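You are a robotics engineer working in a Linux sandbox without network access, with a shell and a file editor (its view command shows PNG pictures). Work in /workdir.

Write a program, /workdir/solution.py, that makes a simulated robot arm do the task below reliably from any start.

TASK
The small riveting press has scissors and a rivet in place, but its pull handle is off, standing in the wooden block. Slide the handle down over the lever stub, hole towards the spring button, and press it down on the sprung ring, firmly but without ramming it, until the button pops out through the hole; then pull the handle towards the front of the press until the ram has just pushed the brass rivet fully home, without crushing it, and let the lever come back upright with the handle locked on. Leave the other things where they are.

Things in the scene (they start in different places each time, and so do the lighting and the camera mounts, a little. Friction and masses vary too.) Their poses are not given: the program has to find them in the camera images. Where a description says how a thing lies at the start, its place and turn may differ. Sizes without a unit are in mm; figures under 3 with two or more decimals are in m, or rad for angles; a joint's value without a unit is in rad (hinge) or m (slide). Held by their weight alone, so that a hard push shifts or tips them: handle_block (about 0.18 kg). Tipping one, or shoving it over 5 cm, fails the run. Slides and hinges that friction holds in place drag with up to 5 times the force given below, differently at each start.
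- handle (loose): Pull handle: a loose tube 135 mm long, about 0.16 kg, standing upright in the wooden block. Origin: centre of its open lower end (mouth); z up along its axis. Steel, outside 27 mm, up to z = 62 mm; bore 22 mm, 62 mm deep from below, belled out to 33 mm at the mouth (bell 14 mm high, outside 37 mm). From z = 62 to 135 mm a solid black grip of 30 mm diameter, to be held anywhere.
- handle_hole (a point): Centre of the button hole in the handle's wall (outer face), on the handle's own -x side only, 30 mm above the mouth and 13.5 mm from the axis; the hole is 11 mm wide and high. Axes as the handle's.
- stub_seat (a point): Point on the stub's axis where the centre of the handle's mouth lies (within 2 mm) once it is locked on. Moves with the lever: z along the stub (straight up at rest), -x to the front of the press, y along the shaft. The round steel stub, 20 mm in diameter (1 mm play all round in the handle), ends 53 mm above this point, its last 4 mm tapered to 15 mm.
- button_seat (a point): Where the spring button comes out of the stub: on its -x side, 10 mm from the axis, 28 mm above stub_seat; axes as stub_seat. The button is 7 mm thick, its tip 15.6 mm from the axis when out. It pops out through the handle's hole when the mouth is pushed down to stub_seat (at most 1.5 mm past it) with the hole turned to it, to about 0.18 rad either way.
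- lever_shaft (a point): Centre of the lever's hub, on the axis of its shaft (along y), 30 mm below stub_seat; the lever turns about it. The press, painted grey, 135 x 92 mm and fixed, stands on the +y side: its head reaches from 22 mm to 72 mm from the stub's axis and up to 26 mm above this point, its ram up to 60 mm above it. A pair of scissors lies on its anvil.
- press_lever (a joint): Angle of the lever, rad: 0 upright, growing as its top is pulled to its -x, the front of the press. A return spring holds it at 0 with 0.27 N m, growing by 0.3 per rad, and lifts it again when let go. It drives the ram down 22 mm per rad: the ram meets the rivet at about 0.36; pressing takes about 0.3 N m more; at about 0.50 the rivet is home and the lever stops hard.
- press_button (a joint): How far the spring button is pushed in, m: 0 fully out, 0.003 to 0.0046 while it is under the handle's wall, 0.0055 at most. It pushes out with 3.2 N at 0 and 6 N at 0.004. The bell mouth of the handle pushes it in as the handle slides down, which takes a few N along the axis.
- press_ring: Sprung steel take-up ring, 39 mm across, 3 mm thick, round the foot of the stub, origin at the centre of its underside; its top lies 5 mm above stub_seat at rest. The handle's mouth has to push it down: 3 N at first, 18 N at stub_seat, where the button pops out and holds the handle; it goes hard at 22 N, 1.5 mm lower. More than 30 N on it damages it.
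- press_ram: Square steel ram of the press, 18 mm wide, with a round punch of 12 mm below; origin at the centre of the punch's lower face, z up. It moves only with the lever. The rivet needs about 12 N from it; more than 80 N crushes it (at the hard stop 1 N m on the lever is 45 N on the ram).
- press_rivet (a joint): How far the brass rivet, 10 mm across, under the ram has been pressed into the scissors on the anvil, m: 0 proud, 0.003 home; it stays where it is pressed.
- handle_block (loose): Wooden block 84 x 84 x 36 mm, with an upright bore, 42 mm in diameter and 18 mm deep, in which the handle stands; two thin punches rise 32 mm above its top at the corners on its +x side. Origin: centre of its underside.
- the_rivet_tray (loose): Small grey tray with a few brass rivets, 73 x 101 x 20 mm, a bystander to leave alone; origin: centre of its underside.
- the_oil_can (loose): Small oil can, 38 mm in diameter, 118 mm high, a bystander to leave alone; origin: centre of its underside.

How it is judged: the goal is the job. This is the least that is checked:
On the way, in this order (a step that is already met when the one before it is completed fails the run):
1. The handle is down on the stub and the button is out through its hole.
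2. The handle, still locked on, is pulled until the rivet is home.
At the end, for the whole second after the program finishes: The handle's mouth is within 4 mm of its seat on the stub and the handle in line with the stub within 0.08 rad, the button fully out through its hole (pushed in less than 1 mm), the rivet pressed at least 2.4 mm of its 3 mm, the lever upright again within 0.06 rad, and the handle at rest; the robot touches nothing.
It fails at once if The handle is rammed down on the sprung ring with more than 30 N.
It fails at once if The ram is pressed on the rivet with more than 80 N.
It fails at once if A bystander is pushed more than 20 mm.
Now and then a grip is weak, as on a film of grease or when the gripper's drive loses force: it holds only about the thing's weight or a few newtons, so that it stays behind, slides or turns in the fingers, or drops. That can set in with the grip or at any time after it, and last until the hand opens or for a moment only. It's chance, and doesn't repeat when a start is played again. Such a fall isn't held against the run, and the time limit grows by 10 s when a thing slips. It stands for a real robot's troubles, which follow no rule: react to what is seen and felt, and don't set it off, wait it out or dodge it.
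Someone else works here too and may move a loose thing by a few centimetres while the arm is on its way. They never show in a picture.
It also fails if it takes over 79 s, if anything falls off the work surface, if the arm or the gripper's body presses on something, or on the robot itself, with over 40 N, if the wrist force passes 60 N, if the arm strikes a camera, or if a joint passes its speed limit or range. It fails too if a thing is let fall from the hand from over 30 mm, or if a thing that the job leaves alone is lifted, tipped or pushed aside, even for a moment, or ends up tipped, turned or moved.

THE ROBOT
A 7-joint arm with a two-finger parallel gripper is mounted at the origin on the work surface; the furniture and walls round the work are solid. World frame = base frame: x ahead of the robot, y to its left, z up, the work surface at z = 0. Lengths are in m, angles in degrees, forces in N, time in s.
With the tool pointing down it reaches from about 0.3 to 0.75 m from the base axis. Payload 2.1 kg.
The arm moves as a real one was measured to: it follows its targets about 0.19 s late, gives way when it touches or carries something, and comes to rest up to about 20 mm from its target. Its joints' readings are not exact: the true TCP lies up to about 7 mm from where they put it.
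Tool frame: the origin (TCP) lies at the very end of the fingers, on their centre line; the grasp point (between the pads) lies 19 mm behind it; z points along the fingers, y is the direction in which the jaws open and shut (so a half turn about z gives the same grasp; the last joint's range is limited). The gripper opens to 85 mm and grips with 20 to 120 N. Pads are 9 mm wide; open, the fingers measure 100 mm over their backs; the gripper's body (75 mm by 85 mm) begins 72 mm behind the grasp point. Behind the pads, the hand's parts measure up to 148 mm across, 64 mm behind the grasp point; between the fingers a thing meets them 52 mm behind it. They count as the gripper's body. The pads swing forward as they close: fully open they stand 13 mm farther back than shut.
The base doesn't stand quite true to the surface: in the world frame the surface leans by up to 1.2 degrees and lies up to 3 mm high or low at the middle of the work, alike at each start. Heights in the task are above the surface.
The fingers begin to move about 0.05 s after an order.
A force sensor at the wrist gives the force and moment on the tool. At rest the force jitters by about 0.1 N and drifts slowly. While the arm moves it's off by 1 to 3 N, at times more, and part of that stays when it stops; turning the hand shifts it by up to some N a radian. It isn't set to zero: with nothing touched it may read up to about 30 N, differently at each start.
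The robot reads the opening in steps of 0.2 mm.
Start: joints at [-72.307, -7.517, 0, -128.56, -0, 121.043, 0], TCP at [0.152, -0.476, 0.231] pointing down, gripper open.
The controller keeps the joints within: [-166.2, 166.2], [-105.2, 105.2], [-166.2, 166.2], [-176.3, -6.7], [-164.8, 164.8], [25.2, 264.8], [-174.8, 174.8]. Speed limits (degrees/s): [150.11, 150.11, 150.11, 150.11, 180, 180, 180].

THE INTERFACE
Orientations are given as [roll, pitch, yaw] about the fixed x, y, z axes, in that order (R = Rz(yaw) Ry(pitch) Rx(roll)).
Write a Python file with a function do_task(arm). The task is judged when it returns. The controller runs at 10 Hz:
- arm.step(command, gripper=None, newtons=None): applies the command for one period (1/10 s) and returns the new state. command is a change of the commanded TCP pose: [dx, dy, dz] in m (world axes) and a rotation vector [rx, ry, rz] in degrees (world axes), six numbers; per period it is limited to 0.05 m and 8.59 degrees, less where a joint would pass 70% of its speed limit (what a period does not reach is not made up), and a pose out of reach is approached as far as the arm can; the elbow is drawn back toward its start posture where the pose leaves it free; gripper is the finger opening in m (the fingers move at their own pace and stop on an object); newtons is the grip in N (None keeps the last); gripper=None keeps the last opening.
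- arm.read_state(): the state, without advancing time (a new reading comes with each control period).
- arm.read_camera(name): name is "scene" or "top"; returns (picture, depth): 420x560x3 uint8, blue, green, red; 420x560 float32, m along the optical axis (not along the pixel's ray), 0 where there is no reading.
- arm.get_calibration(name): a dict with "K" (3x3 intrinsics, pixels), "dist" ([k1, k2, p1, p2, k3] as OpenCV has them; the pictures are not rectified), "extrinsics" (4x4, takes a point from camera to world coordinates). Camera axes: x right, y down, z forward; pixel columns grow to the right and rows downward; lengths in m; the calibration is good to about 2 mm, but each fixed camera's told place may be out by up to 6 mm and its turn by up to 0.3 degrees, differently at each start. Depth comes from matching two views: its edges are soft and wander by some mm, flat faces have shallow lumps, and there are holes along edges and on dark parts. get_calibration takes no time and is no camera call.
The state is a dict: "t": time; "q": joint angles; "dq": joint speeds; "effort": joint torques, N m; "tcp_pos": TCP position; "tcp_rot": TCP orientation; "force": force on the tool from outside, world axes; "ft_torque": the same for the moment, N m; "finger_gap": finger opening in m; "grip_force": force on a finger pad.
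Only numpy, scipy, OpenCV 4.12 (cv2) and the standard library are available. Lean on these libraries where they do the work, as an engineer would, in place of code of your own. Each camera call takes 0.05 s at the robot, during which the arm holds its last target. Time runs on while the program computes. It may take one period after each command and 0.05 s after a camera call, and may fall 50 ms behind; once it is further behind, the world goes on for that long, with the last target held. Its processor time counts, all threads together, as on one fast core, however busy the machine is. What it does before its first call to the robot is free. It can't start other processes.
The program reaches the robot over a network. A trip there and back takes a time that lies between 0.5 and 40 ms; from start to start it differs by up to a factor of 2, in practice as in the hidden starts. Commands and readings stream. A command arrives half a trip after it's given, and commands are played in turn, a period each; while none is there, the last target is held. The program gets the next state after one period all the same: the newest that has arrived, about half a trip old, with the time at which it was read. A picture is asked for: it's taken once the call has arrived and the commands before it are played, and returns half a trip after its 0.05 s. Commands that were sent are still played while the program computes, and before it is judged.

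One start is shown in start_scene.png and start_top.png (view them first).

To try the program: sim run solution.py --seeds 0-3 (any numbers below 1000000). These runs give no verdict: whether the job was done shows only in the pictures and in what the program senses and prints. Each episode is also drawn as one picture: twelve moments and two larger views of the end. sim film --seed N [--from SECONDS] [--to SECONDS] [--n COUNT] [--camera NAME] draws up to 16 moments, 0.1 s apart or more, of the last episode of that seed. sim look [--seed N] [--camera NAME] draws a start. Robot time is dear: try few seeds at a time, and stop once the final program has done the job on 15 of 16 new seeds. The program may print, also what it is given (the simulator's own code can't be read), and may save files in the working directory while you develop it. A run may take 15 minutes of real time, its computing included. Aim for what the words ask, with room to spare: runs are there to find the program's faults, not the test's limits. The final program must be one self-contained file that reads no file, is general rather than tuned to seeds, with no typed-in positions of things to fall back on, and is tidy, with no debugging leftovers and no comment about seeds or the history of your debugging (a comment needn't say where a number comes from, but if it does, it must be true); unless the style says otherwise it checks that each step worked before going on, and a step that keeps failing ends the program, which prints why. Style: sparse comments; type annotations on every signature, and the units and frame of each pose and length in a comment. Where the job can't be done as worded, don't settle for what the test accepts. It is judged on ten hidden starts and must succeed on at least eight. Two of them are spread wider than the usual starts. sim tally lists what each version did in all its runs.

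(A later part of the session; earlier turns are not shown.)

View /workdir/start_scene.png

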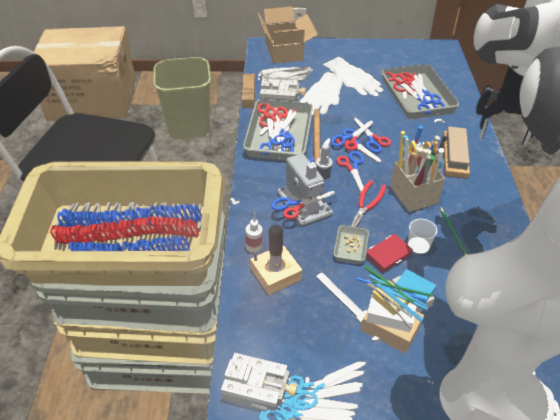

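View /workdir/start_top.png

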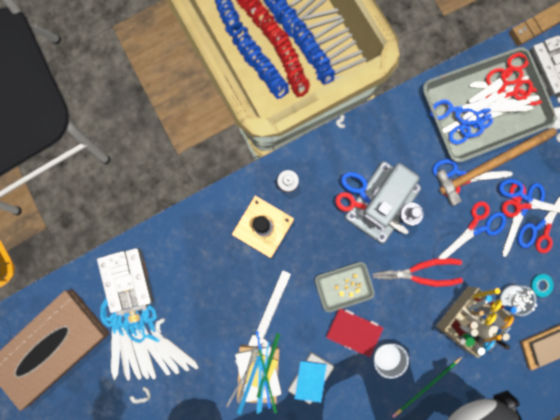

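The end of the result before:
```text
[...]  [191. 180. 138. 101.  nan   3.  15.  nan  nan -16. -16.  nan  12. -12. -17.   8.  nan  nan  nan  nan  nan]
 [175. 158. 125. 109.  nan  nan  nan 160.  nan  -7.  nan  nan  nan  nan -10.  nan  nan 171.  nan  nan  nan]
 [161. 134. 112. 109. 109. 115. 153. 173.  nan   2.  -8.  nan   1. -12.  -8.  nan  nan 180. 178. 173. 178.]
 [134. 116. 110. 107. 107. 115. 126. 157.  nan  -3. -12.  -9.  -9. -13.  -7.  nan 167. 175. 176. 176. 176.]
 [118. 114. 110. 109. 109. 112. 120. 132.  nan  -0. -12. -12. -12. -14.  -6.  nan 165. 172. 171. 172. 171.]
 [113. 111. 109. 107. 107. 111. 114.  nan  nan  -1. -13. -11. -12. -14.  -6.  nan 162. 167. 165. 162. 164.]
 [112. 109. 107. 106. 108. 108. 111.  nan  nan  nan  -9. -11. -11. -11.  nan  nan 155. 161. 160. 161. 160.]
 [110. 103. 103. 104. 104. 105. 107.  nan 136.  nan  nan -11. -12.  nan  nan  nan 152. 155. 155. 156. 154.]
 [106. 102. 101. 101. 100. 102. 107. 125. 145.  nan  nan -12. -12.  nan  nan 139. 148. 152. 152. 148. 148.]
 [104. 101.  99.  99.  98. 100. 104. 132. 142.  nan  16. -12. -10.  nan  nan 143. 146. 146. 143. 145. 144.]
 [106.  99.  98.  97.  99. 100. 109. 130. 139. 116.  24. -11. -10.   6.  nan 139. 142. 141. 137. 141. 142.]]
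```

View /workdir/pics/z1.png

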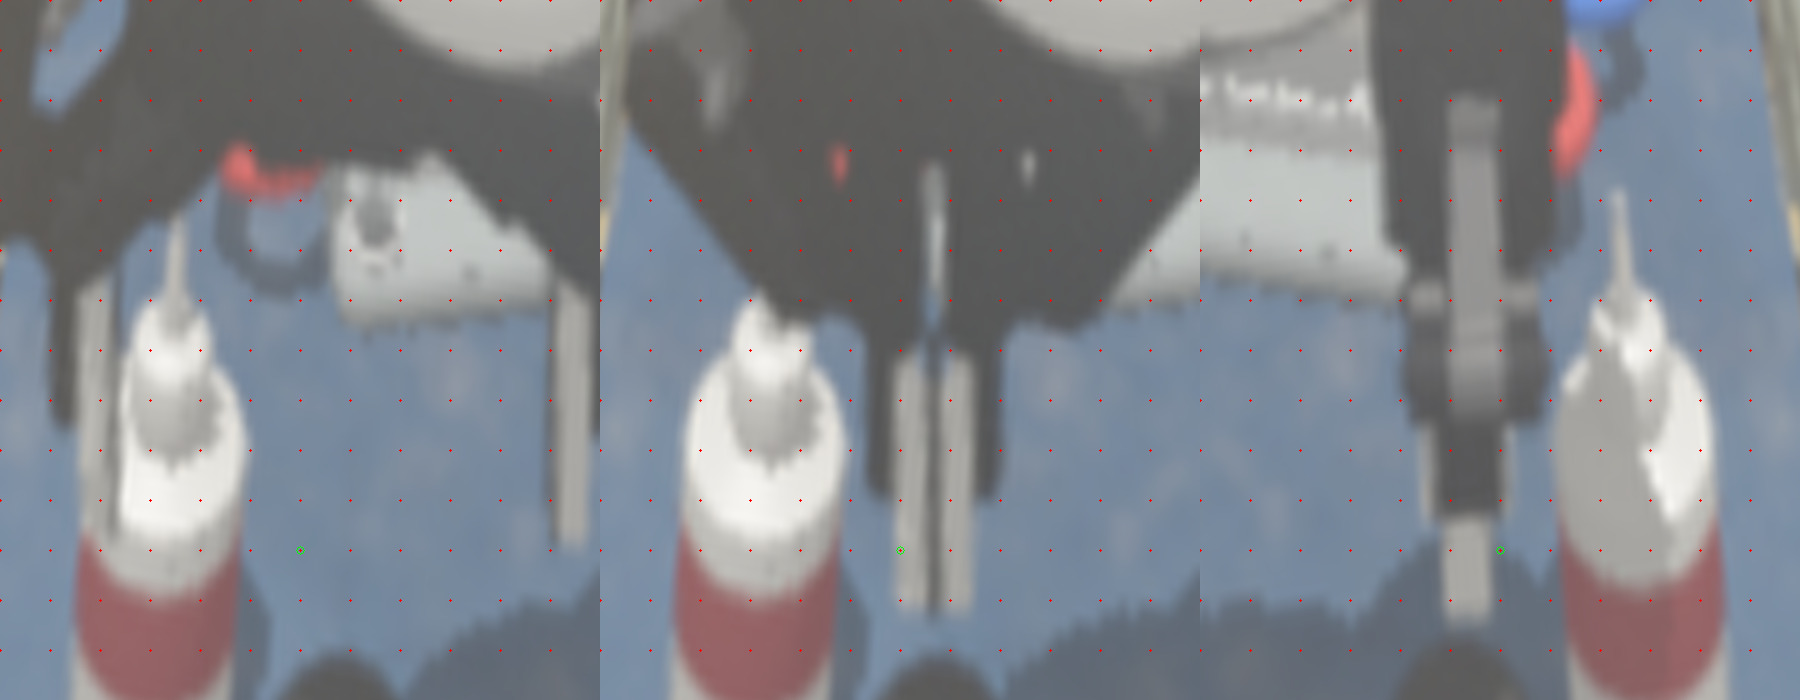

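```bash
cd /workdir; cat > dev/p1.py <<'E'
"""Lock the pull handle onto the press's lever stub, press the rivet home and let go.

Lengths are in m, angles in rad, forces in N. Frames:
  world  the robot's base frame, as the interface gives it
  bench  the world levelled so that the work surface is z = 0, as the scene camera sees it
  press  origin on the surface below the stub, z up, -x to the press's front, y along the shaft
  handle origin at the centre of the mouth, z along the axis
  tool   origin at the TCP, z along the fingers, y along the jaws' travel
"""
from dataclasses import dataclass
from typing import Any, Callable

import cv2
import numpy as np
from scipy import ndimage
from scipy.spatial.transform import Rotation

Array = np.ndarray
UP = np.array([0.0, 0.0, 1.0])

# Press: m, press frame.
SHAFT_Z, SEAT_Z, STUB_TOP_Z, HEAD_Z, RAM_Z = 0.090, 0.120, 0.173, 0.116, 0.150
# Handle: m, handle frame.
HANDLE_LENGTH, GRIP_START, GRIP_RADIUS, TUBE_RADIUS, HOLE_Z = 0.135, 0.062, 0.015, 0.0135, 0.030
# Block: m, bench frame.
BLOCK_TOP, BORE_FLOOR, BLOCK_HALF = 0.036, 0.018, 0.042
REACH = (0.28, 0.80)  # m from the base axis, world frame
DARK = 75  # grey level below which a pixel may be the black grip


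class Failure(Exception):
    """A step of the job has failed for good."""


def turn(angle: float) -> Rotation:
    return Rotation.from_rotvec(angle * UP)


def heading(vector: Array) -> float:
    return float(np.arctan2(vector[1], vector[0]))


def wrap(angle: float) -> float:
    return (angle + np.pi) % (2 * np.pi) - np.pi


def radial(angle: float | Array) -> Array:
    return np.stack([np.cos(angle), np.sin(angle), np.zeros_like(angle)], -1)


# ---------------------------------------------------------------- cameras

class Camera:
    def __init__(self, arm: Any, name: str) -> None:
        self.arm, self.name = arm, name
        calibration = arm.get_calibration(name)
        self.K, self.dist = np.asarray(calibration["K"]), np.asarray(calibration["dist"])
        pose = np.asarray(calibration["extrinsics"])
        self.rot, self.pos = pose[:3, :3], pose[:3, 3]  # m; world frame, bench frame after level()
        pixels = np.mgrid[:420, :560][::-1].reshape(2, -1).T.astype(np.float32)
        flat = cv2.undistortPoints(pixels[:, None], self.K, self.dist).reshape(420, 560, 2)
        self.rays = np.dstack([flat, np.ones((420, 560), np.float32)])

    def look(self, frames: int = 2) -> None:
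        shots = [self.arm.read_camera(self.name) for _ in range(frames)]
        self.colour = sum(picture.astype(np.float32) for picture, _ in shots) / frames
        count = sum((depth > 0).astype(np.float32) for _, depth in shots)
        self.depth = sum(depth for _, depth in shots) / np.where(count > 0, count, np.nan)

    def cloud(self) -> Array:
        """One point per pixel (m, bench frame), NaN where there is no depth."""
        return (self.rays * self.depth[..., None]) @ self.rot.T + self.pos

    def level(self) -> Rotation:
        """Fit the work surface, move the camera's pose into the bench frame, return the turn."""
        points = self.cloud()[::3, ::3].reshape(-1, 3)
        points = points[(np.abs(points[:, 2]) < 0.03) & in_reach(points)]
        terms, plane = np.c_[points[:, :2], np.ones(len(points))], np.zeros(3)
        for band in (0.02, 0.012, 0.007, 0.004, 0.004, 0.004):
            near = np.abs(points[:, 2] - terms @ plane) < band
            plane = np.linalg.lstsq(terms[near], points[near, 2], rcond=None)[0]
        tilt = Rotation.from_rotvec([-plane[1], plane[0], 0.0])
        self.rot, self.pos = tilt.as_matrix() @ self.rot, tilt.apply(self.pos - plane[2] * UP)
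        return tilt

    def project(self, points: Array) -> Array:
        """Pixels of points (m, bench frame)."""
        local = (points - self.pos) @ self.rot
        return cv2.projectPoints(local.reshape(-1, 3), np.zeros(3), np.zeros(3), self.K,
                                 self.dist)[0].reshape(*points.shape[:-1], 2)

    def ray(self, pixel: Array) -> Array:
        """Direction through a pixel (bench frame), one unit long along the optical axis."""
        flat = cv2.undistortPoints(pixel.reshape(1, 1, 2), self.K, self.dist).ravel()
        return self.rot @ np.r_[flat, 1.0]

    def sample(self, pixels: Array, quality: int = cv2.INTER_CUBIC) -> Array:
        return cv2.remap(self.colour, pixels.astype(np.float32), None, quality,
                         borderMode=cv2.BORDER_REPLICATE)

    def depth_excess(self, points: Array) -> Array:
        """How far (m) the depth readings lie behind points (m, bench frame), where there are any."""
        pixels = self.project(points)
        read = ndimage.map_coordinates(self.depth, pixels.T[::-1], order=1, cval=np.nan)
        excess = read - (points - self.pos) @ self.rot[:, 2]
        return excess[np.isfinite(excess)]

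    def match(self, edges: Array, anchor: Array, reach: int) -> tuple[Array, float]:
        """Slide an outline over the picture by up to `reach` pixels.

        Returns where `anchor` (m, bench frame) then lies, at its old height, and the mean contrast.
        """
        pixels = self.project(edges[:, :3])
        along = self.project(edges[:, :3] + 1e-3 * edges[:, 3:6]) - pixels
        left = 0.8 * along[:, ::-1] * [1, -1] / np.linalg.norm(along, axis=1, keepdims=True)
        shift = np.zeros(2)
        for span, step, quality in ((reach, 1.0, cv2.INTER_LINEAR), (5, 0.15, cv2.INTER_CUBIC)):
            shifts = shift + step * np.mgrid[-span:span + 1, -span:span + 1].reshape(2, -1).T
            at = shifts[:, None] + pixels
            one, other = self.sample(at + left, quality), self.sample(at - left, quality)
            change = (one - other) / (one + other + 60)
            contrast = np.where(edges[:, 6], change.mean(-1) * edges[:, 6], np.abs(change).mean(-1))
            scores = np.tanh(4 * contrast).mean(1)
            shift = shifts[np.argmax(scores)]
        ray = self.ray(self.project(anchor) + shift)
        return self.pos + ray * (anchor[2] - self.pos[2]) / ray[2], float(scores.max())

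    def push_to_depth(self, anchor: Array, surface: Array) -> Array | None:
        """Slide `anchor` along its ray until `surface`, given relative to it, meets the depth
        readings (m, bench frame). None if too few readings are near."""
        excess = self.depth_excess(anchor + surface)
        excess = excess[np.abs(excess) < 0.06]
        if len(excess) < 0.4 * len(surface):
            return None
        return anchor + self.ray(self.project(anchor)) * np.median(excess)


def in_reach(points: Array) -> Array:
    distance = np.hypot(points[..., 0], points[..., 1])
    return (distance > REACH[0]) & (distance < REACH[1])


# ---------------------------------------------------------------- outlines
# An outline has a row per edge sample: point (m), direction, and a sign that is +1 where the
# picture is brighter on the left of the direction, -1 where darker and 0 where either may be.

def path(corners: Any, sign: int = 0) -> Array:
    corners = np.asarray(corners, float)
    rows = []
    for start, end in zip(corners, corners[1:]):
        length = np.linalg.norm(end - start)
        count = max(1, round(length / 0.003))
        rows += [np.r_[start + (end - start) * (i + 0.5) / count, (end - start) / length, sign]
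                 for i in range(count)]
    return np.array(rows)


def rectangle(x0: float, x1: float, y0: float, y1: float, z: float) -> Array:
    return path([(x0, y0, z), (x1, y0, z), (x1, y1, z), (x0, y1, z), (x0, y0, z)])


def arc(radius: float, z: float, start: float, end: float, sign: int = 0) -> Array:
    angles = np.linspace(start, end, round(abs(end - start) * radius / 0.0025) + 1)
    return path(radius * radial(angles) + z * UP, sign)


def flanks(radius: float, z0: float, z1: float, sign: int = 0) -> Array:
    """Both sides of an upright cylinder seen from +x; sign +1 if it is darker than what is behind."""
    return np.vstack([path([(0, -radius, z0), (0, -radius, z1)], sign),
                      path([(0, radius, z1), (0, radius, z0)], sign)])


def placed(edges: Array, rot: Rotation, origin: Array) -> Array:
    return np.c_[rot.apply(edges[:, :3]) + origin, rot.apply(edges[:, 3:6]), edges[:, 6]]


def patch(first: Array, second: Array, point: Callable[[float, float], Any]) -> Array:
    return np.array([point(a, b) for a in first for b in second], float)


# m, press frame: the head's top, the ram's top and the ring.
PRESS_EDGES = np.vstack([rectangle(-0.046, 0.064, 0.023, 0.071, HEAD_Z - 0.001),
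                         rectangle(-0.031, -0.013, 0.038, 0.056, RAM_Z),
                         arc(0.0195, SEAT_Z + 0.004, 0, 2 * np.pi)])
HEAD_TOP = patch(np.linspace(0.015, 0.05, 8), np.linspace(0.036, 0.058, 6), lambda x, y: (x, y, HEAD_Z))
# m, press frame turned so that +x faces the camera.
STUB_EDGES = np.vstack([flanks(0.010, SEAT_Z + 0.018, STUB_TOP_Z - 0.005),
                        arc(0.0075, STUB_TOP_Z, 2.0, 2 * np.pi - 2.0)])
BLOCK_EDGES = rectangle(-BLOCK_HALF, BLOCK_HALF, -BLOCK_HALF, BLOCK_HALF, BLOCK_TOP)  # m, about its foot
# m, handle frame turned so that +x faces the camera.
HANDLE_EDGES = np.vstack([flanks(GRIP_RADIUS, GRIP_START + 0.002, 0.090, 1),
                          flanks(TUBE_RADIUS, 0.024, GRIP_START - 0.012),
                          *[arc(GRIP_RADIUS, GRIP_START, -1.1, 1.1, -1)] * 2])
HANDLE_FRONT = patch(np.linspace(-0.4, 0.4, 5), np.linspace(0.040, 0.062, 10),
                     lambda a, z: TUBE_RADIUS * radial(a) + z * UP)
# m, tool frame: the shut fingers seen from -x, with grey pads, a dark slit and black backs.
FINGER_EDGES = np.vstack([path([(-0.0045, side * y0, z0), (-0.0045, side * y1, z1)], side * sign)
                          for side in (1, -1) for y0, z0, y1, z1, sign in (
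                              (0.0015, -0.002, 0.0015, -0.046, -1),
                              (0.0080, -0.025, 0.0080, -0.046, 1),
                              (0.0080, -0.002, 0.0080, -0.020, 0),
                              (0.0135, -0.025, 0.0135, -0.050, -1),
                              *[(0.0015, 0.0, 0.0080, 0.0, 0)] * 3,
                              *[(0.0085, -0.023, 0.0135, -0.023, -1)] * 2)])
FINGER_SIDE = patch(np.linspace(-0.005, 0.005, 5), np.linspace(-0.040, -0.015, 10), lambda y, z: (-0.0055, y, z))


# ---------------------------------------------------------------- finding things

@dataclass
class Press:
    foot: Array  # m, bench frame: origin of the press frame
    yaw: float  # rad, bench frame: heading of the press's +x


def blobs(mask: Array) -> list[Array]:
    closed = cv2.morphologyEx(mask.astype(np.uint8), cv2.MORPH_CLOSE, np.ones((3, 3), np.uint8))
    count, labels, stats, _ = cv2.connectedComponentsWithStats(closed)
    return [(labels == i) & mask for i in range(1, count) if stats[i, cv2.CC_STAT_AREA] >= 25]


def best_turn(camera: Camera, edges: Array, origin: Array, yaws: Array, reach: int) -> tuple[Array, float, float]:
    """Origin (m, bench frame), yaw and contrast of the best fit of an outline over some yaws."""
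    height = edges[:, 2].mean() * UP
    fits = [(*camera.match(placed(edges, turn(yaw), origin), origin + height, reach), yaw) for yaw in yaws]
    anchor, score, yaw = max(fits, key=lambda fit: fit[1])
    return anchor - height, float(yaw), score


def find_press(top: Camera, scene: Camera) -> Press:
    points = top.cloud()
    height = points[..., 2]
    grey = np.ptp(top.colour, axis=-1) < 0.25 * top.colour.max(-1)
    found = []
    for blob in blobs((height > HEAD_Z - 0.012) & (height < STUB_TOP_Z + 0.012) & grey & in_reach(points)):
        body = points[blob]
        tip = body[body[:, 2] > STUB_TOP_Z - 0.012]
        if len(body) < 600 or len(tip) < 8:
            continue
        foot = np.median(tip, axis=0) * [1, 1, 0]
        head = body[np.linalg.norm(body[:, :2] - foot[:2], axis=1) > 0.027, :2]
        yaw = heading(np.linalg.eigh(np.cov(head.T))[1][:, 1])
        if (head.mean(0) - foot[:2]) @ radial(yaw + np.pi / 2)[:2] < 0:
            yaw += np.pi
        foot, yaw, score = best_turn(top, PRESS_EDGES, foot, yaw + np.radians(np.arange(-6, 6.1, 1.5)), 4)
        flat = np.abs(top.depth_excess(turn(yaw).apply(HEAD_TOP) + foot)) < 0.008
        if flat.sum() > 0.7 * len(HEAD_TOP):
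            found.append((score, foot, yaw))
    if not found:
        raise Failure("the press is not in sight")
    _, foot, yaw = max(found, key=lambda fit: fit[0])
    stub = placed(STUB_EDGES, turn(heading(scene.pos - foot) - yaw), np.zeros(3))
    foot, _, score = best_turn(scene, np.vstack([PRESS_EDGES, stub, stub]), foot, np.array([yaw]), 14)
    return Press(foot, wrap(yaw))


def find_block(top: Camera) -> tuple[Array, float]:
    """The block's foot (m, bench frame) and the heading of its side without punches."""
    points = top.cloud()
    height = points[..., 2]
    blue, _, red = np.moveaxis(top.colour, -1, 0)
    wood = points[(np.abs(height - BLOCK_TOP) < 0.008) & (red > 1.15 * blue)]
    grips = (np.abs(height - BORE_FLOOR - HANDLE_LENGTH) < 0.015) & (top.colour.max(-1) < DARK)
    best = wood[:0]
    for blob in blobs(grips & in_reach(points)):
        around = wood[np.linalg.norm(wood[:, :2] - np.median(points[blob], axis=0)[:2], axis=1) < 0.065]
        best = max(best, around, key=len)
    if len(best) < 300:
        raise Failure("the handle is not in sight in its block")
    centre, _, degrees = cv2.minAreaRect(best[:, :2].astype(np.float32))
    foot, yaw, _ = best_turn(top, BLOCK_EDGES, np.r_[centre, 0.0], np.radians(degrees + np.arange(-8, 8.1, 2)), 4)
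    spot = patch(np.linspace(0.026, 0.036, 6), np.linspace(0.026, 0.036, 6), lambda x, y: (x, y, BLOCK_TOP + 0.008))
    corners = np.array([turn(yaw + k * np.pi / 2).apply(spot) + foot for k in range(4)])
    darkest = top.sample(top.project(corners))[..., 2].min(1)
    return foot, wrap(yaw + np.argmin(darkest + np.roll(darkest, 1)) * np.pi / 2 + np.pi)


def spot_grip(scene: Camera, near: Array) -> Array | None:
    """Rough place of the mouth of an upright handle within 8 cm of `near` (m, bench frame)."""
    dark = scene.colour.max(-1) < DARK
    points = (scene.rays[dark] * scene.depth[dark, None]) @ scene.rot.T + scene.pos - near
    points = points[(np.abs(points[:, 2] - 0.095) < 0.025) & (np.hypot(points[:, 0], points[:, 1]) < 0.08), :2]
    if len(points) < 40:
        return None
    neighbours = np.linalg.norm(points[:, None] - points[::5], axis=-1) < 0.015
    front = np.median(points[neighbours[:, np.argmax(neighbours.sum(0))]], axis=0)
    return near + np.r_[front, 0.0] - 0.8 * GRIP_RADIUS * radial(heading(scene.pos - near))


def see_handle(scene: Camera, mouth: Array, reach: int) -> tuple[Array, Array] | None:
    """The mouth of an upright handle near `mouth` (m, bench frame): first assuming that its
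    height is right, then as the depth readings have it. None if no handle is there."""
    facing = turn(heading(scene.pos - mouth))
    collar = GRIP_START * UP
    level, score = scene.match(placed(HANDLE_EDGES, facing, mouth), mouth + collar, reach)
    deep = scene.push_to_depth(level, facing.apply(HANDLE_FRONT) - collar)
    scene.score = score
    if score < 0.3 or deep is None:
        return None
    return level - collar, deep - collar


def see_fingers(scene: Camera, tcp: Array, rot: Rotation) -> Array | None:
    """The tip of the shut fingers (m, bench frame), believed to be at `tcp`."""
    tip, score = scene.match(placed(FINGER_EDGES, rot, tcp), tcp, 14)
    scene.score = score
    return scene.push_to_depth(tip, rot.apply(FINGER_SIDE)) if score > 0.2 else None
E
cat > dev/t1.py <<'E'
import pickle,time
from p1 import *
np.set_printoptions(suppress=True,linewidth=200,precision=1)
class Fake:
    def __init__(s,cal,fr): s.cal=cal;s.fr=fr;s.i=0
    def get_calibration(s,n): return s.cal[n]
    def read_camera(s,n): s.i+=1; return s.fr[n][s.i%len(s.fr[n])]
def draw(cam,edges,c,r=45,k=5):
    u=cam.project(c).astype(int); im=cv2.resize(cv2.getRectSubPix(cam.colour,(2*r+1,2*r+1),(float(u[0]),float(u[1]))).astype(np.uint8),None,fx=k,fy=k,interpolation=cv2.INTER_CUBIC)
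    for p in cam.project(edges[:,:3]): cv2.circle(im,tuple(np.round((p-u+r+.5)*k-.5).astype(int)),1,(0,0,255),-1)
    return im
if __name__=="__main__":
  rows=[]
  for n in range(6):
    d=pickle.load(open(f"../data/cap{n}.pkl","rb")); a=Fake({c:d[c+"_cal"] for c in("top","scene")},d)
    t0=time.process_time();top,sc=Camera(a,"top"),Camera(a,"scene");top.look(3);sc.look(3);t1=top.level();t2=sc.level()
    ta=time.process_time();pr=find_press(top,sc);tb=time.process_time();bl,hy=find_block(top);tc=time.process_time()
    m=spot_grip(sc,bl+BORE_FLOOR*UP);lv,dp=see_handle(sc,m,6);td=time.process_time()
    tf,_,_=best_turn(top,PRESS_EDGES,pr.foot,[pr.yaw],14)
    print(n,"yaw",np.degrees([pr.yaw,hy]),"press s-t",(pr.foot-tf)*1e3,"hd s-t",(lv-bl)*1e3,"spot",(m-lv)*1e3,"deep",(dp-lv)*1e3,round(sc.score,2),"head",np.median(sc.depth_excess(turn(pr.yaw).apply(HEAD_TOP)+pr.foot)).round(4),np.diff([t0,ta,tb,tc,td])*1e3)
    stub = placed(STUB_EDGES, turn(heading(sc.pos - pr.foot)), pr.foot)
    rows.append(np.vstack([draw(top,placed(PRESS_EDGES,turn(pr.yaw),tf),tf+turn(pr.yaw).apply([0,.03,.12])),draw(sc,np.vstack([stub,placed(PRESS_EDGES,turn(pr.yaw),pr.foot)]),pr.foot+turn(pr.yaw).apply([0,.03,.12])),draw(sc,placed(HANDLE_EDGES,turn(heading(sc.pos-lv)),lv),lv+.06*UP)]))
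  cv2.imwrite("../pics/z1.png",np.hstack(rows[:4]))
  cal,log,shots,hd=pickle.load(open("../data/e1.pkl","rb"));a=Fake(cal,{"scene":shots["scene0"][0]});sc=Camera(a,"scene");sc.look(3);t=sc.level()
  a.fr={"scene":shots["b"][0]};sc.look(3);s=shots["b"][1];R=t*Rotation.from_euler("xyz",s["tcp_rot"],degrees=True);p=t.apply(s["tcp_pos"])
  tip=see_fingers(sc,p,R);print((tip-p)*1e3,sc.score);cv2.imwrite("../pics/z2.png",draw(sc,placed(FINGER_EDGES,R,tip),tip,30,12))
E
cd dev; OMP_NUM_THREADS=1 python3 t1.py
```

View /workdir/pics/z1.png

View /workdir/pics/z2.png

```text
0 yaw [-45.8 161.8] press s-t [-7.8  9.1  0. ] hd s-t [-5.9  5.6 18. ] spot [-3.5  1.8 -0. ] deep [-0.6  0.8  1.3] 0.7 head -0.0013 [ 73.6 102.3  42.6  15. ]
1 yaw [ -47.7 -177.4] press s-t [-10.4  -1.7  -0. ] hd s-t [-9.3 -3.9 18. ] spot [-2.5  2.8 -0. ] deep [-1.1  1.8  3.1] 0.63 head -0.0012 [ 72.7 128.8  42.2  14.1]
2 yaw [-24.4 173.8] press s-t [ 8.6 -4.8 -0. ] hd s-t [ 9.9 -8.9 18. ] spot [-1.5  2.6 -0. ] deep [-0.6  1.1  1.4] 0.76 head 0.0003 [ 61.4 100.8  41.8  13.6]
3 yaw [ -30.6 -167.2] press s-t [3.4 8.6 0. ] hd s-t [ 3.2  4.3 18. ] spot [-1.8  2.9 -0. ] deep [ 0.1 -0.2 -0.2] 0.73 head 0.0022 [63.4 88.4 41.4 14.4]
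4 yaw [ -46.6 -167.4] press s-t [4.  0.1 0. ] hd s-t [ 3.4 -2.6 18. ] spot [-2.2  3.7 -0. ] deep [-0.8  1.3  2. ] 0.63 head -0.0006 [60.8 95.6 45.2 15.3]
5 yaw [-41.9 161. ] press s-t [7.5 1.8 0. ] hd s-t [ 6.1 -1.5 18. ] spot [-1.6  2.1 -0. ] deep [ 0.7 -1.3 -1.5] 0.8 head 0.0036 [ 67.4 117.7  48.5  15. ]
[-9.   1.1 -3.6] 0.6261848322919426
```

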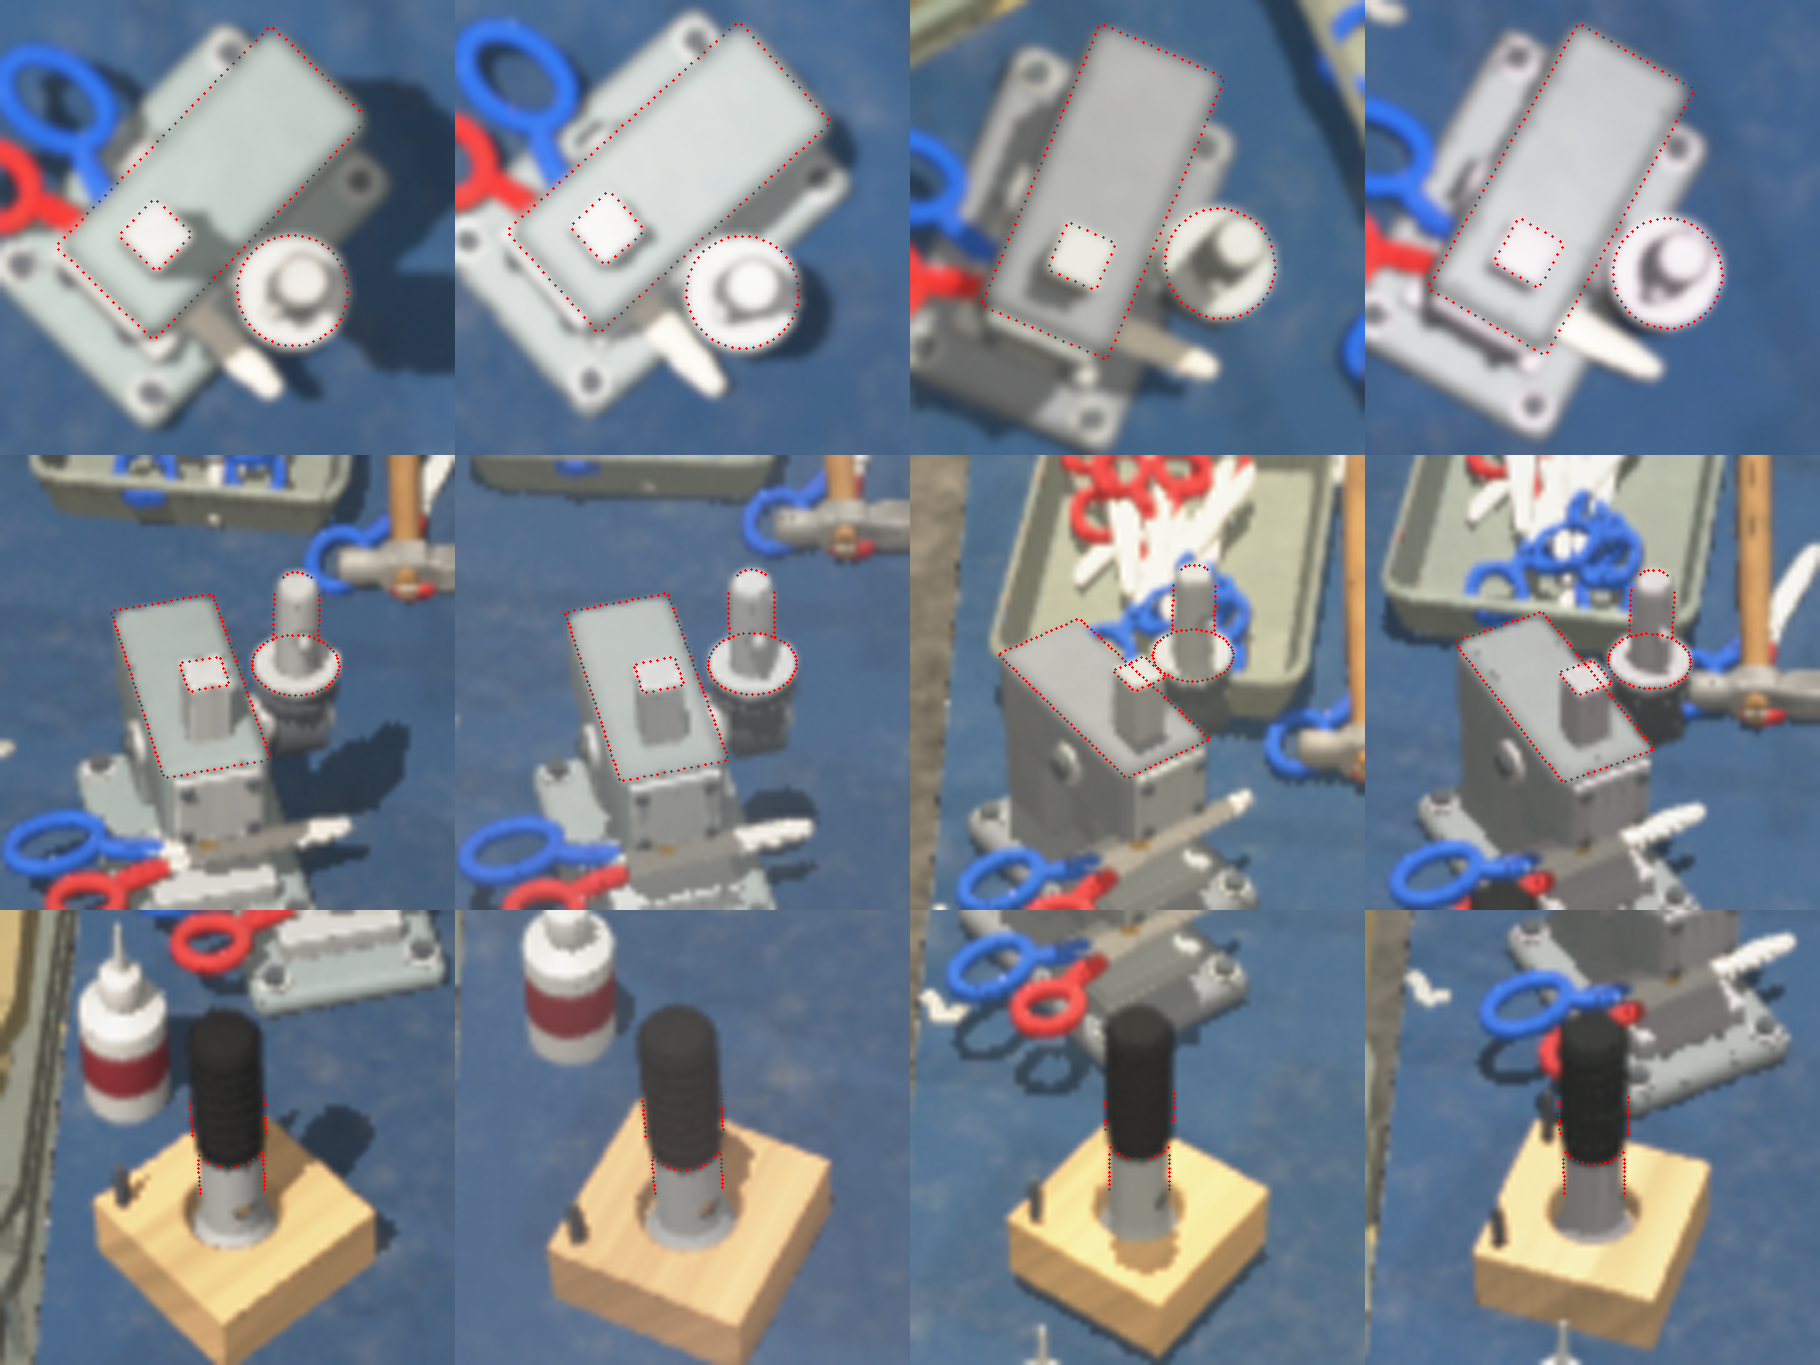

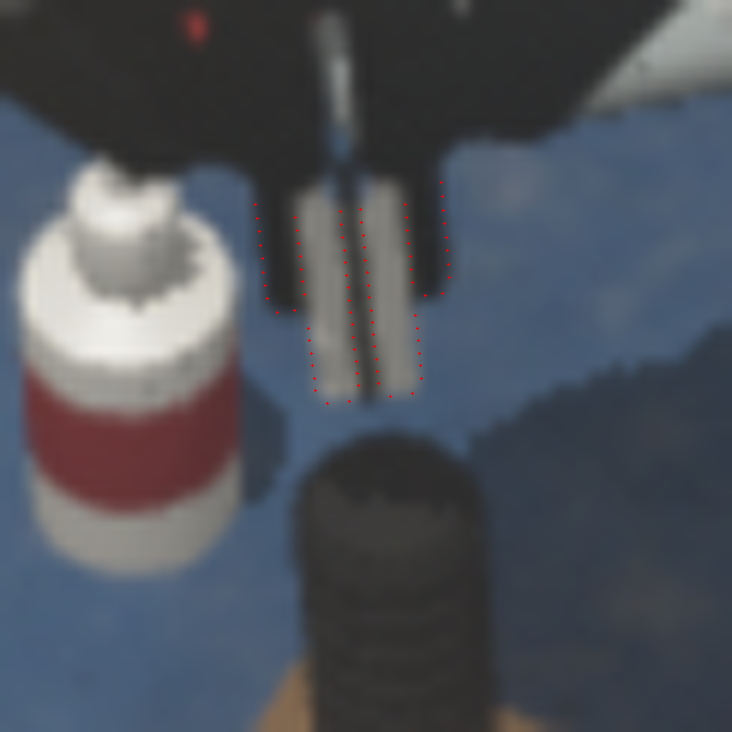

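```bash
cd /workdir; cat > dev/p2.py <<'E'


# ---------------------------------------------------------------- the arm

# Link offset (m), link length (m) and twist (rad) of each joint, in Craig's convention.
LINKS = ((0, 0.333, 0), (0, 0, -np.pi / 2), (0, 0.316, np.pi / 2), (0.0825, 0, np.pi / 2),
         (-0.0825, 0.384, -np.pi / 2), (0, 0, np.pi / 2), (0.088, 0, np.pi / 2))
FLANGE, TOOL = 0.107, 0.298  # m from the last joint
# A model of how the arm gives way, checked against logged moves.
JOINT_STIFFNESS = np.array([40, 30, 50, 25, 35, 25, 10.0])  # N m/rad
FLANGE_STIFFNESS = np.array([400, 400, 400, 15, 15, 15.0])  # N/m, N m/rad
JOINT_FRICTION = np.array([0.85, 1.0, 0.75, 1.0, 0.45, 0.7, 0.42])  # N m


def jacobians(q: Array) -> list[Array]:
    """Jacobians (world frame) of the flange and the TCP at joint angles q (rad)."""
    frame, axes, origins = np.eye(4), [], []
    for (a, d, twist), c, s in zip(LINKS, np.cos(q), np.sin(q)):
        ct, st = np.cos(twist), np.sin(twist)
        frame = frame @ [[c, -s, 0, a], [s * ct, c * ct, -st, -d * st], [s * st, c * st, ct, d * ct], [0, 0, 0, 1]]
        axes.append(frame[:3, 2])
        origins.append(frame[:3, 3])
    return [np.vstack([np.cross(axes, origins[-1] + length * axes[-1] - np.array(origins)).T, np.transpose(axes)])
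            for length in (FLANGE, TOOL)]


def pointing_down(yaw: float) -> Rotation:
    return turn(yaw) * Rotation.from_rotvec([np.pi, 0, 0])


class Hand:
    """Servo that makes the TCP follow a goal (m, bench frame) despite joint friction and sag."""

    def __init__(self, arm: Any, tilt: Rotation) -> None:
        self.arm, self.tilt = arm, tilt
        self.shift = np.zeros(3)  # m, bench frame: seen minus reported TCP
        self.take(arm.read_state())
        self.goal, self.goal_rot = self.pos, self.rot
        self.past = [(self.goal, self.goal_rot)] * 3
        self.trim, self.lead = np.zeros(7), np.zeros(6)
        self.zero = np.zeros(6)

    def take(self, state: dict) -> None:
        self.state = state
        self.pos = self.tilt.apply(state["tcp_pos"]) + self.shift
        self.rot = self.tilt * Rotation.from_euler("xyz", state["tcp_rot"], degrees=True)
        self.raw = np.r_[self.tilt.apply(state["force"]), self.tilt.apply(state["ft_torque"])]

    @property
    def force(self) -> Array:
        return (self.raw - self.zero)[:3]

    @property
    def gap(self) -> float:
        return self.state["finger_gap"]

    def correct(self, error: Array) -> None:
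        """The TCP was seen `error` (m, bench frame) away from where it was believed to be."""
        self.shift, self.pos, self.goal = self.shift + error, self.pos + error, self.goal + error
        self.past = [(pos + error, rot) for pos, rot in self.past]

    def miss(self, pos: Array, rot: Rotation) -> Array:
        return np.r_[pos - self.pos, (rot * self.rot.inv()).as_rotvec()]

    def step(self, pos: Array | None = None, rot: Rotation | None = None, push: Array | None = None,
             yields: Array | None = None, gap: float | None = None, grip: float | None = None) -> None:
        """One period towards a goal (m, bench frame). `push` is a force (N) to put on what is
        touched; misses in the space of the 6 x 6 projection `yields` are left uncorrected."""
        pos, rot = self.goal if pos is None else pos, self.goal_rot if rot is None else rot
        to_world = np.kron(np.eye(2), self.tilt.inv().as_matrix())
        flange, tcp = jacobians(np.radians(self.state["q"]))
        stiffness = flange.T * FLANGE_STIFFNESS @ flange + np.diag(JOINT_STIFFNESS)
        to_joints = np.linalg.pinv(tcp) @ to_world
        advance = np.r_[pos - self.goal, (rot * self.goal_rot.inv()).as_rotvec()]
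        miss = 0.7 * self.miss(*self.past[0]) + 0.3 * self.miss(*self.past[1])
        late = to_joints @ (miss if yields is None else miss - yields @ miss)
        calm = 1 / (1 + np.max(np.abs(advance) / np.repeat([0.004, 0.02], 3)) ** 2)
        self.trim += calm * np.clip(0.2 * stiffness @ late, -0.15 * JOINT_FRICTION, 0.15 * JOINT_FRICTION)
        torque = self.trim + 0.75 * JOINT_FRICTION * np.tanh((late + 3 * to_joints @ advance) / 0.002)
        if push is not None:
            torque = torque + tcp[:3].T @ to_world[:3, :3] @ push
        lead = tcp @ (np.linalg.solve(stiffness, torque) + 0.3 * calm * late)
        command = to_world @ advance + lead - self.lead
        self.lead, self.goal, self.goal_rot = lead, pos, rot
        self.past = self.past[1:] + [(pos, rot)]
        self.take(self.arm.step(np.r_[command[:3], np.degrees(command[3:])], gap, grip))

    def move(self, pos: Array, rot: Rotation | None = None, speed: float = 0.25, via: Array | None = None,
             gap: float | None = None, limit: float | None = None) -> bool:
        """Glide to a pose (m, bench frame), on a curve pulled towards `via`; False if stopped by
        an upward force over `limit`."""
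        start, start_rot = self.goal, self.goal_rot
        via = (start + pos) / 2 if via is None else via
        swing = np.zeros(3) if rot is None else (rot * start_rot.inv()).as_rotvec()
        length = 2 * max(np.linalg.norm(via - start), np.linalg.norm(pos - via))
        steps = int(np.ceil(max(15 * length / speed, 35 * np.sqrt(length), 15 * np.linalg.norm(swing) / 1.1, 1)))
        for i in range(1, steps + 1):
            s = (3 - 2 * i / steps) * (i / steps) ** 2
            self.step((1 - s) ** 2 * start + 2 * s * (1 - s) * via + s * s * pos,
                      Rotation.from_rotvec(s * swing) * start_rot, gap=gap)
            if limit is not None and self.force[2] > limit:
                return False
        return True

    def settle(self, tolerance: float = 0.0012, most: int = 14) -> None:
        for _ in range(most):
            before = self.pos
            self.step()
            miss = self.miss(self.goal, self.goal_rot)
            if (np.linalg.norm(miss[:3] * [1, 1, 0.5]) < tolerance and np.linalg.norm(miss[3:]) < 6 * tolerance
                    and np.linalg.norm(self.pos - before) < 0.0005):
                return

    def tare(self, periods: int = 3) -> None:
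        readings = []
        for _ in range(periods):
            self.step()
            readings.append(self.raw)
        self.zero = np.mean(readings, axis=0)

    def jaws(self, gap: float, grip: float | None = None) -> None:
        for i in range(15):
            before = self.gap
            self.step(gap=gap, grip=grip)
            if i >= 2 and abs(self.gap - before) < 0.0005:
                return
E
cat > dev/p3.py <<'E'

HOLD=0.080
def do_task(arm):
    np.set_printoptions(suppress=True,precision=1,linewidth=200)
    top,scene=Camera(arm,"top"),Camera(arm,"scene"); top.look(3); scene.look(3)
    tilt=Rotation.concatenate([top.level(),scene.level()]).mean()
    press=find_press(top,scene); block,hole=find_block(top)
    mouth=see_handle(scene,spot_grip(scene,block+BORE_FLOOR*UP),6)[0]
    hand=Hand(arm,tilt); arm.note("hand",hand); arm.note("press",press); arm.note("scene",scene)
    view=heading(mouth-scene.pos)
    hover=mouth+0.175*UP
    hand.move(hand.goal+0.06*UP,gap=0.)
    hand.move(hover,pointing_down(view),via=(hand.goal+hover)/2+0.1*UP,speed=.35); hand.settle(.003)
    scene.look(3); hand.step(); tip=see_fingers(scene,hand.pos,hand.rot); print("fingers",(tip-hand.pos)*1e3,scene.score); hand.correct(tip-hand.pos)
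    mouth=see_handle(scene,spot_grip(scene,mouth),6)[0]
    hand.move(mouth+0.165*UP,pointing_down(view+np.pi/2),gap=.065); hand.settle(.003); hand.tare()
    arm.mark("down")
    print(hand.move(mouth+HOLD*UP,speed=.1,limit=6)); hand.settle()
    scene.look(2); a,b=see_handle(scene,mouth,6); print("pre",(a-mouth)*1e3,(b-mouth)*1e3,scene.score, hand.miss(hand.goal,hand.goal_rot)*1e3)
    arm.mark("close"); hand.jaws(0.,80); hand.tare(); print("gap",hand.gap); length=hand.pos[2]-mouth[2]+.0013*0
    def look(tag):
        arm.mark(tag); scene.look(2); m=hand.pos+hand.rot.apply([0,0,length]); a,b=see_handle(scene,m,8); print(tag,(a-m)*1e3,(b-m)*1e3,round(scene.score,2),hand.force); arm.note(tag,(scene.colour,scene.depth,m,a,b,hand.rot)); return a-m
    look("held")
    hand.move(hand.goal*[1,1,0]+(0.195+length)*UP); hand.settle(.003); look("lift")
    yaw=view+np.pi/2+wrap(press.yaw+np.pi-hole)
    hand.move(press.foot+(0.19+length)*UP,pointing_down(yaw)); hand.settle()
    e=look("over"); hand.correct(e); hand.move(press.foot+(0.185+length)*UP); hand.settle(); hand.tare()
    arm.mark("insert")
    Z=np.diag([0,0,1.,0,0,0]); push=0.
    for i in range(120):
        f=hand.force; side=f*[1,1,0]; n=np.linalg.norm(side)
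        d=0.0003*side*max(0,1-1.0/max(n,1e-6))
        z=hand.pos[2]-length-SEAT_Z
        if z<0.009 or f[2]>12: break
        hand.step(hand.goal+d-0.002*UP,yields=Z)
    arm.mark("press"); hand.goal=hand.goal*[1,1,0]+hand.pos[2]*UP
    for i in range(35):
        f=hand.force; side=f*[1,1,0]; n=np.linalg.norm(side)
        d=0.0002*side*max(0,1-1.5/max(n,1e-6))
        push+=np.clip(0.2*(24-f[2]),-2,1.8)
        hand.step((hand.goal+d)*[1,1,0]+hand.goal[2]*UP,push=-push*UP,yields=Z)
    arm.mark("test"); z0=hand.pos[2]
    for i in range(30):
        f=hand.force
        push+=np.clip(0.25*(-9-f[2]),-3,2)
        hand.step(push=-push*UP,yields=Z)
        if f[2]<-7 or hand.pos[2]-z0>.008: break
    print("test",hand.force,(hand.pos[2]-z0)*1e3); locked=hand.force[2]<-6
    arm.mark("relax")
    hand.step(hand.goal*[1,1,0]+hand.pos[2]*UP,yields=Z)
    for i in range(4): hand.step(yields=Z)
    look("seated"); print("seat",(hand.pos-press.foot)*1e3,length)
    if locked:
        arm.mark("pull"); axis=-radial(press.yaw+np.pi/2); p0,r0=hand.pos,hand.goal_rot; rad=length+.03; shaft=p0-rad*UP; front=-radial(press.yaw); arm.note("shaft",(shaft,axis,front,hand.zero))
        ALL=np.eye(6); a=0
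        for i in range(110):
            r=hand.pos-shaft; th=np.arctan2(r@front,r[2]); tang=np.cross(axis,r)/np.linalg.norm(r)
            a+=0.02 if th<.27 else 0.006
            ft=-hand.force@tang
            if ft>11 or a>.7: break
            hand.step(shaft+Rotation.from_rotvec(a*axis).apply(rad*UP),Rotation.from_rotvec(min(a,th+(.045 if th<.27 else .015))*axis)*r0,yields=ALL,push=tang*min(i*.5,3))
        arm.mark("stop"); hand.step(yields=ALL,push=tang*3); scene.look(1); arm.mark("back")
        for b in np.linspace(th,0,22): hand.step(shaft+Rotation.from_rotvec(b*axis).apply(rad*UP),Rotation.from_rotvec(b*axis)*r0,yields=ALL)
        for i in range(4): hand.step(yields=ALL)
    arm.mark("open"); hand.jaws(.06); hand.move(hand.goal+.1*UP); hand.settle(.003); scene.look(2); m=press.foot+SEAT_Z*UP; a,b=see_handle(scene,m,8); print("end",(a-m)*1e3,(b-m)*1e3); arm.note("end",(scene.colour,scene.depth,m,a,b,hand.rot))
E
cat > dev/rec.py <<'E'

import pickle as _pk, os as _os, traceback as _tb, time as _tm
class _Rec:
    def __init__(s,arm): s.a=arm;s.log=[];s.shots=[];s.notes={};s.tag="start";s.cal={}
    def note(s,k,v): s.notes[k]=v
    def mark(s,t): s.tag=t
    def get_calibration(s,n): s.cal[n]=s.a.get_calibration(n); return s.cal[n]
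    def read_state(s): return s.a.read_state()
    def read_camera(s,n): r=s.a.read_camera(n); s.shots.append((len(s.log),s.tag,n,r)); return r
    def step(s,c,g=None,n=None):
        st=s.a.step(c,g,n); h=s.notes.get("hand"); s.log.append(dict(st,tag=s.tag,cmd=c,goal=h.goal,grot=h.goal_rot,shift=h.shift,zero=h.zero,tilt=h.tilt,trim=h.trim.copy())); return st
_do=do_task
def do_task(arm):
    r=_Rec(arm)
    try: _do(r)
    except Exception: _tb.print_exc()
    r.notes.pop("hand",None); sc=r.notes.pop("scene",None); p=r.notes.pop("press",None)
    k="%04d"%(int(abs(r.cal["scene"]["extrinsics"][:3,3]).sum()*1e6)%10000); print("rec",k)
    _pk.dump(dict(log=r.log,shots=r.shots,notes=r.notes,cal=r.cal,cam=sc and (sc.rot,sc.pos),press=p and (p.foot,p.yaw)),open(f"/workdir/data/r{k}.pkl","wb"))
E
cat dev/p1.py dev/p2.py dev/p3.py dev/rec.py > dev/proto.py; sim run dev/proto.py --seeds 0-1
```

```text
seed 0: ran (32.27 s, 0.23 s of it while the program computed)
  peaks (forces smoothed over 0.04 s; joint_speed as a share of its limit): {'wrist_N': 22.36, 'joint_speed': 0.33}
  printed:
    fingers [-8.8  2.6 -5.2] 0.6073741669863094
    True
    pre [-0.2  0.3  0. ] [-5.6  8.7 14.4] 0.47850568462706394 [-1.1 -0.1 -0.5 -2.8  2.9  0. ]
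    gap 0.027663999999999998
    held [-0.4 -2.1  0. ] [-1.9  0.3  4. ] 0.56 [-0.  -0.1 -0.3]
    lift [ 0.6 -0.1  0. ] [0.5 0.1 0.2] 0.58 [-0.8  0.  -1.5]
    over [ 2.6  0.8 -0. ] [ 3.7 -1.3 -1.9] 0.52 [ 2.1  7.3 -2.6]
    test [-3.5  0.3 -1.9] 8.018107868424357
    seated [-0.3 -0.1  0. ] [-0.  -0.6 -0.5] 0.48 [ 0.1 -0.9  4.4]
    seat [  0.1  -0.8 206.6] 0.08084702743837298
    end [ 2.6 -5.8  0. ] [ 0.4 -1.6  4.3]
    rec 5213
seed 1: ran (42.03 s, 0.19 s of it while the program computed)
  peaks (forces smoothed over 0.04 s; joint_speed as a share of its limit): {'wrist_N': 22.09, 'joint_speed': 0.35}
  printed:
    fingers [ 4.6  3.3 -5.7] 0.6429199350049059
    True
    pre [0. 0. 0.] [-1.3  2.2  2.7] 0.5726150977473943 [-0.1 -1.1  0.2 -6.8  1.3  0.3]
    gap 0.027663999999999998
    held [-0.6 -0.3 -0. ] [-0.8  0.1  0.5] 0.72 [-0.1  0.   0. ]
    lift [ 0.5  1.9 -0. ] [0.3 2.2 0.3] 0.62 [-0.   0.1 -1.7]
    over [2.2 2.  0. ] [ 3.   0.6 -1.2] 0.71 [ 1.1 -1.1 -1.6]
    test [-3.   0.4 -8.4] 4.221037215042744
    seated [ 0.  0. -0.] [-0.3  0.6  0.5] 0.71 [-0.9 -0.5  3.7]
    seat [  0.9  -2.5 202. ] 0.08029694652237145
    end [ 3.6 -4.2  0. ] [ 2.4 -2.   2. ]
    rec 2578
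seed 0 drawn, picture: /workdir/pics/film_9_0.png
seed 1 drawn, picture: /workdir/pics/film_9_1.png
2 run
```

View /workdir/pics/film_9_1.png

```bash
cd /workdir; cat > dev/show.py <<'E'
import pickle,sys,numpy as np
from scipy.spatial.transform import Rotation as Ro
np.set_printoptions(suppress=True,linewidth=220,precision=1,floatmode="fixed")
d=pickle.load(open(f"/workdir/data/r{sys.argv[1]}.pkl","rb")); tags=sys.argv[2].split(","); foot,yaw=d["press"]; P=Ro.from_rotvec([0,0,-yaw]); k=int(sys.argv[3]) if len(sys.argv)>3 else 1
for i,s in enumerate(d["log"]):
    if s["tag"] in tags and i%k==0:
        t=s["tilt"];p=t.apply(s["tcp_pos"])+s["shift"];R=t*Ro.from_euler("xyz",s["tcp_rot"],degrees=True)
        f=P.apply(t.apply(s["force"])-s["zero"][:3]);m=P.apply(t.apply(s["ft_torque"])-s["zero"][3:]); q=P.apply(p-foot); z=P.apply(R.apply([0,0,-1]))
        print(s["tag"][:6],"%.1f"%s["t"],"g",P.apply(s["goal"]-foot)*1e3,"p",q*1e3,"re",P.apply((R*s["grot"].inv()).as_rotvec(degrees=True)),"F",f,"M",m*10,"th %.3f %.3f"%(np.arctan2(-q[0],q[2]-.09),np.arctan2(-z[0],z[2])),"%.1f"%(s["finger_gap"]*1e3),round(s["grip_force"]))
E
python3 dev/show.py 2578 insert,press,test,relax,pull,stop; python3 dev/show.py 2578 back 2;  python3 dev/show.py 5213 insert,press,test 2
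cat > dev/v8.py <<'E'
import pickle,sys
from t1 import *
rows=[]
for k in sys.argv[1:]:
    d=pickle.load(open(f"../data/r{k}.pkl","rb"));sc=Camera(Fake(d["cal"],None),"scene");sc.rot,sc.pos=d["cam"];row=[]
    for t in ("held","lift","over","seated","end"):
        sc.colour,sc.depth,m,a,b,R=d["notes"][t]; row.append(draw(sc,placed(HANDLE_EDGES,turn(heading(sc.pos-a)),a)[::3],a+.05*UP,22,8))
    rows.append(np.hstack(row))
cv2.imwrite("../pics/z1.png",np.vstack(rows))
E
cd dev; python3 v8.py 5213 2578
```

View /workdir/pics/z1.png

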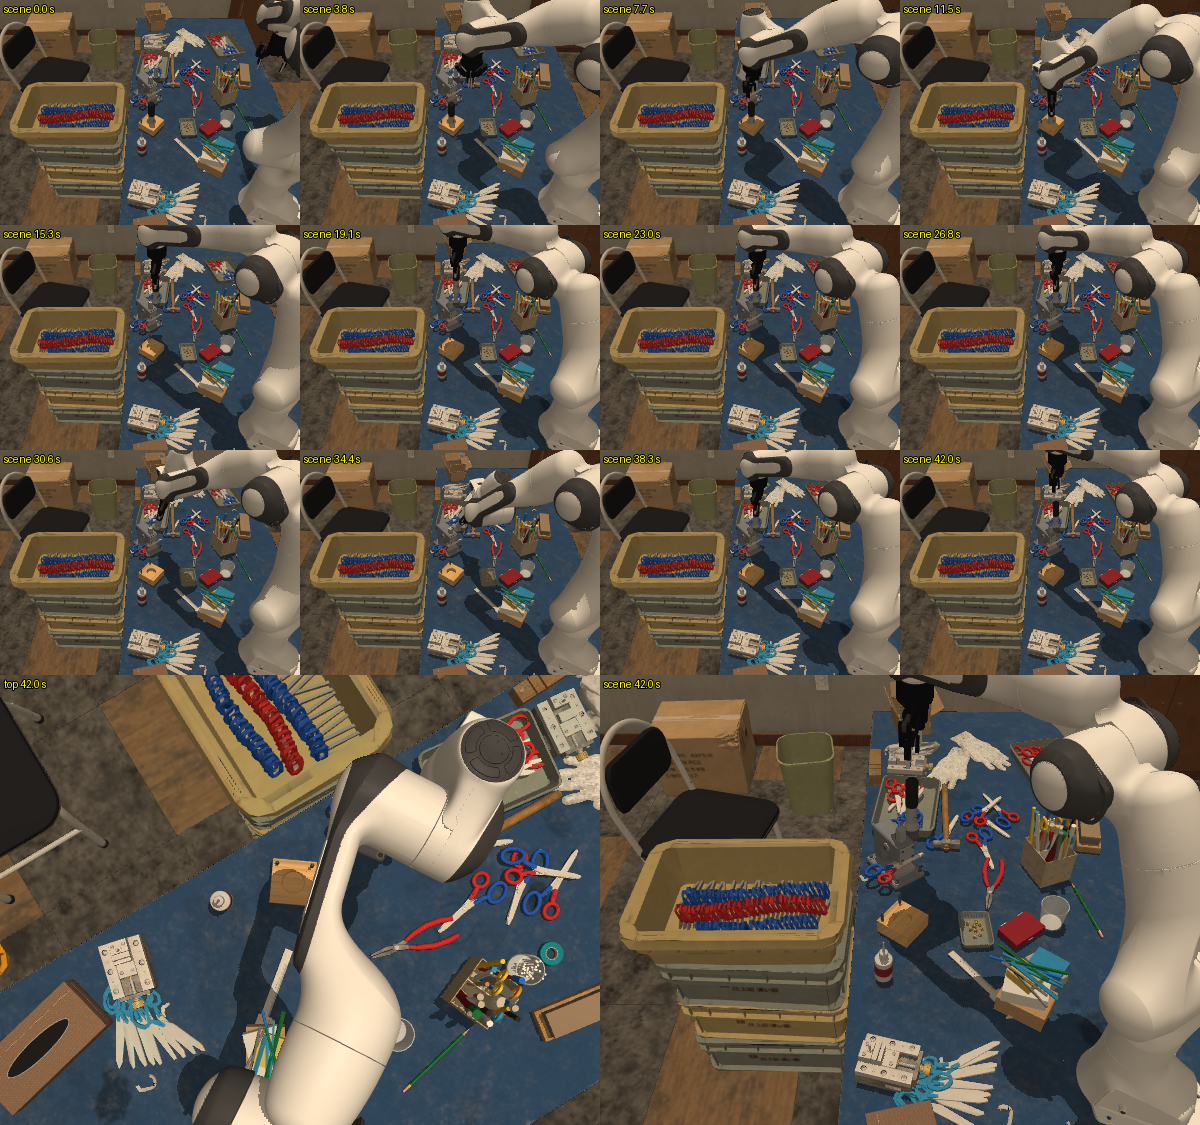

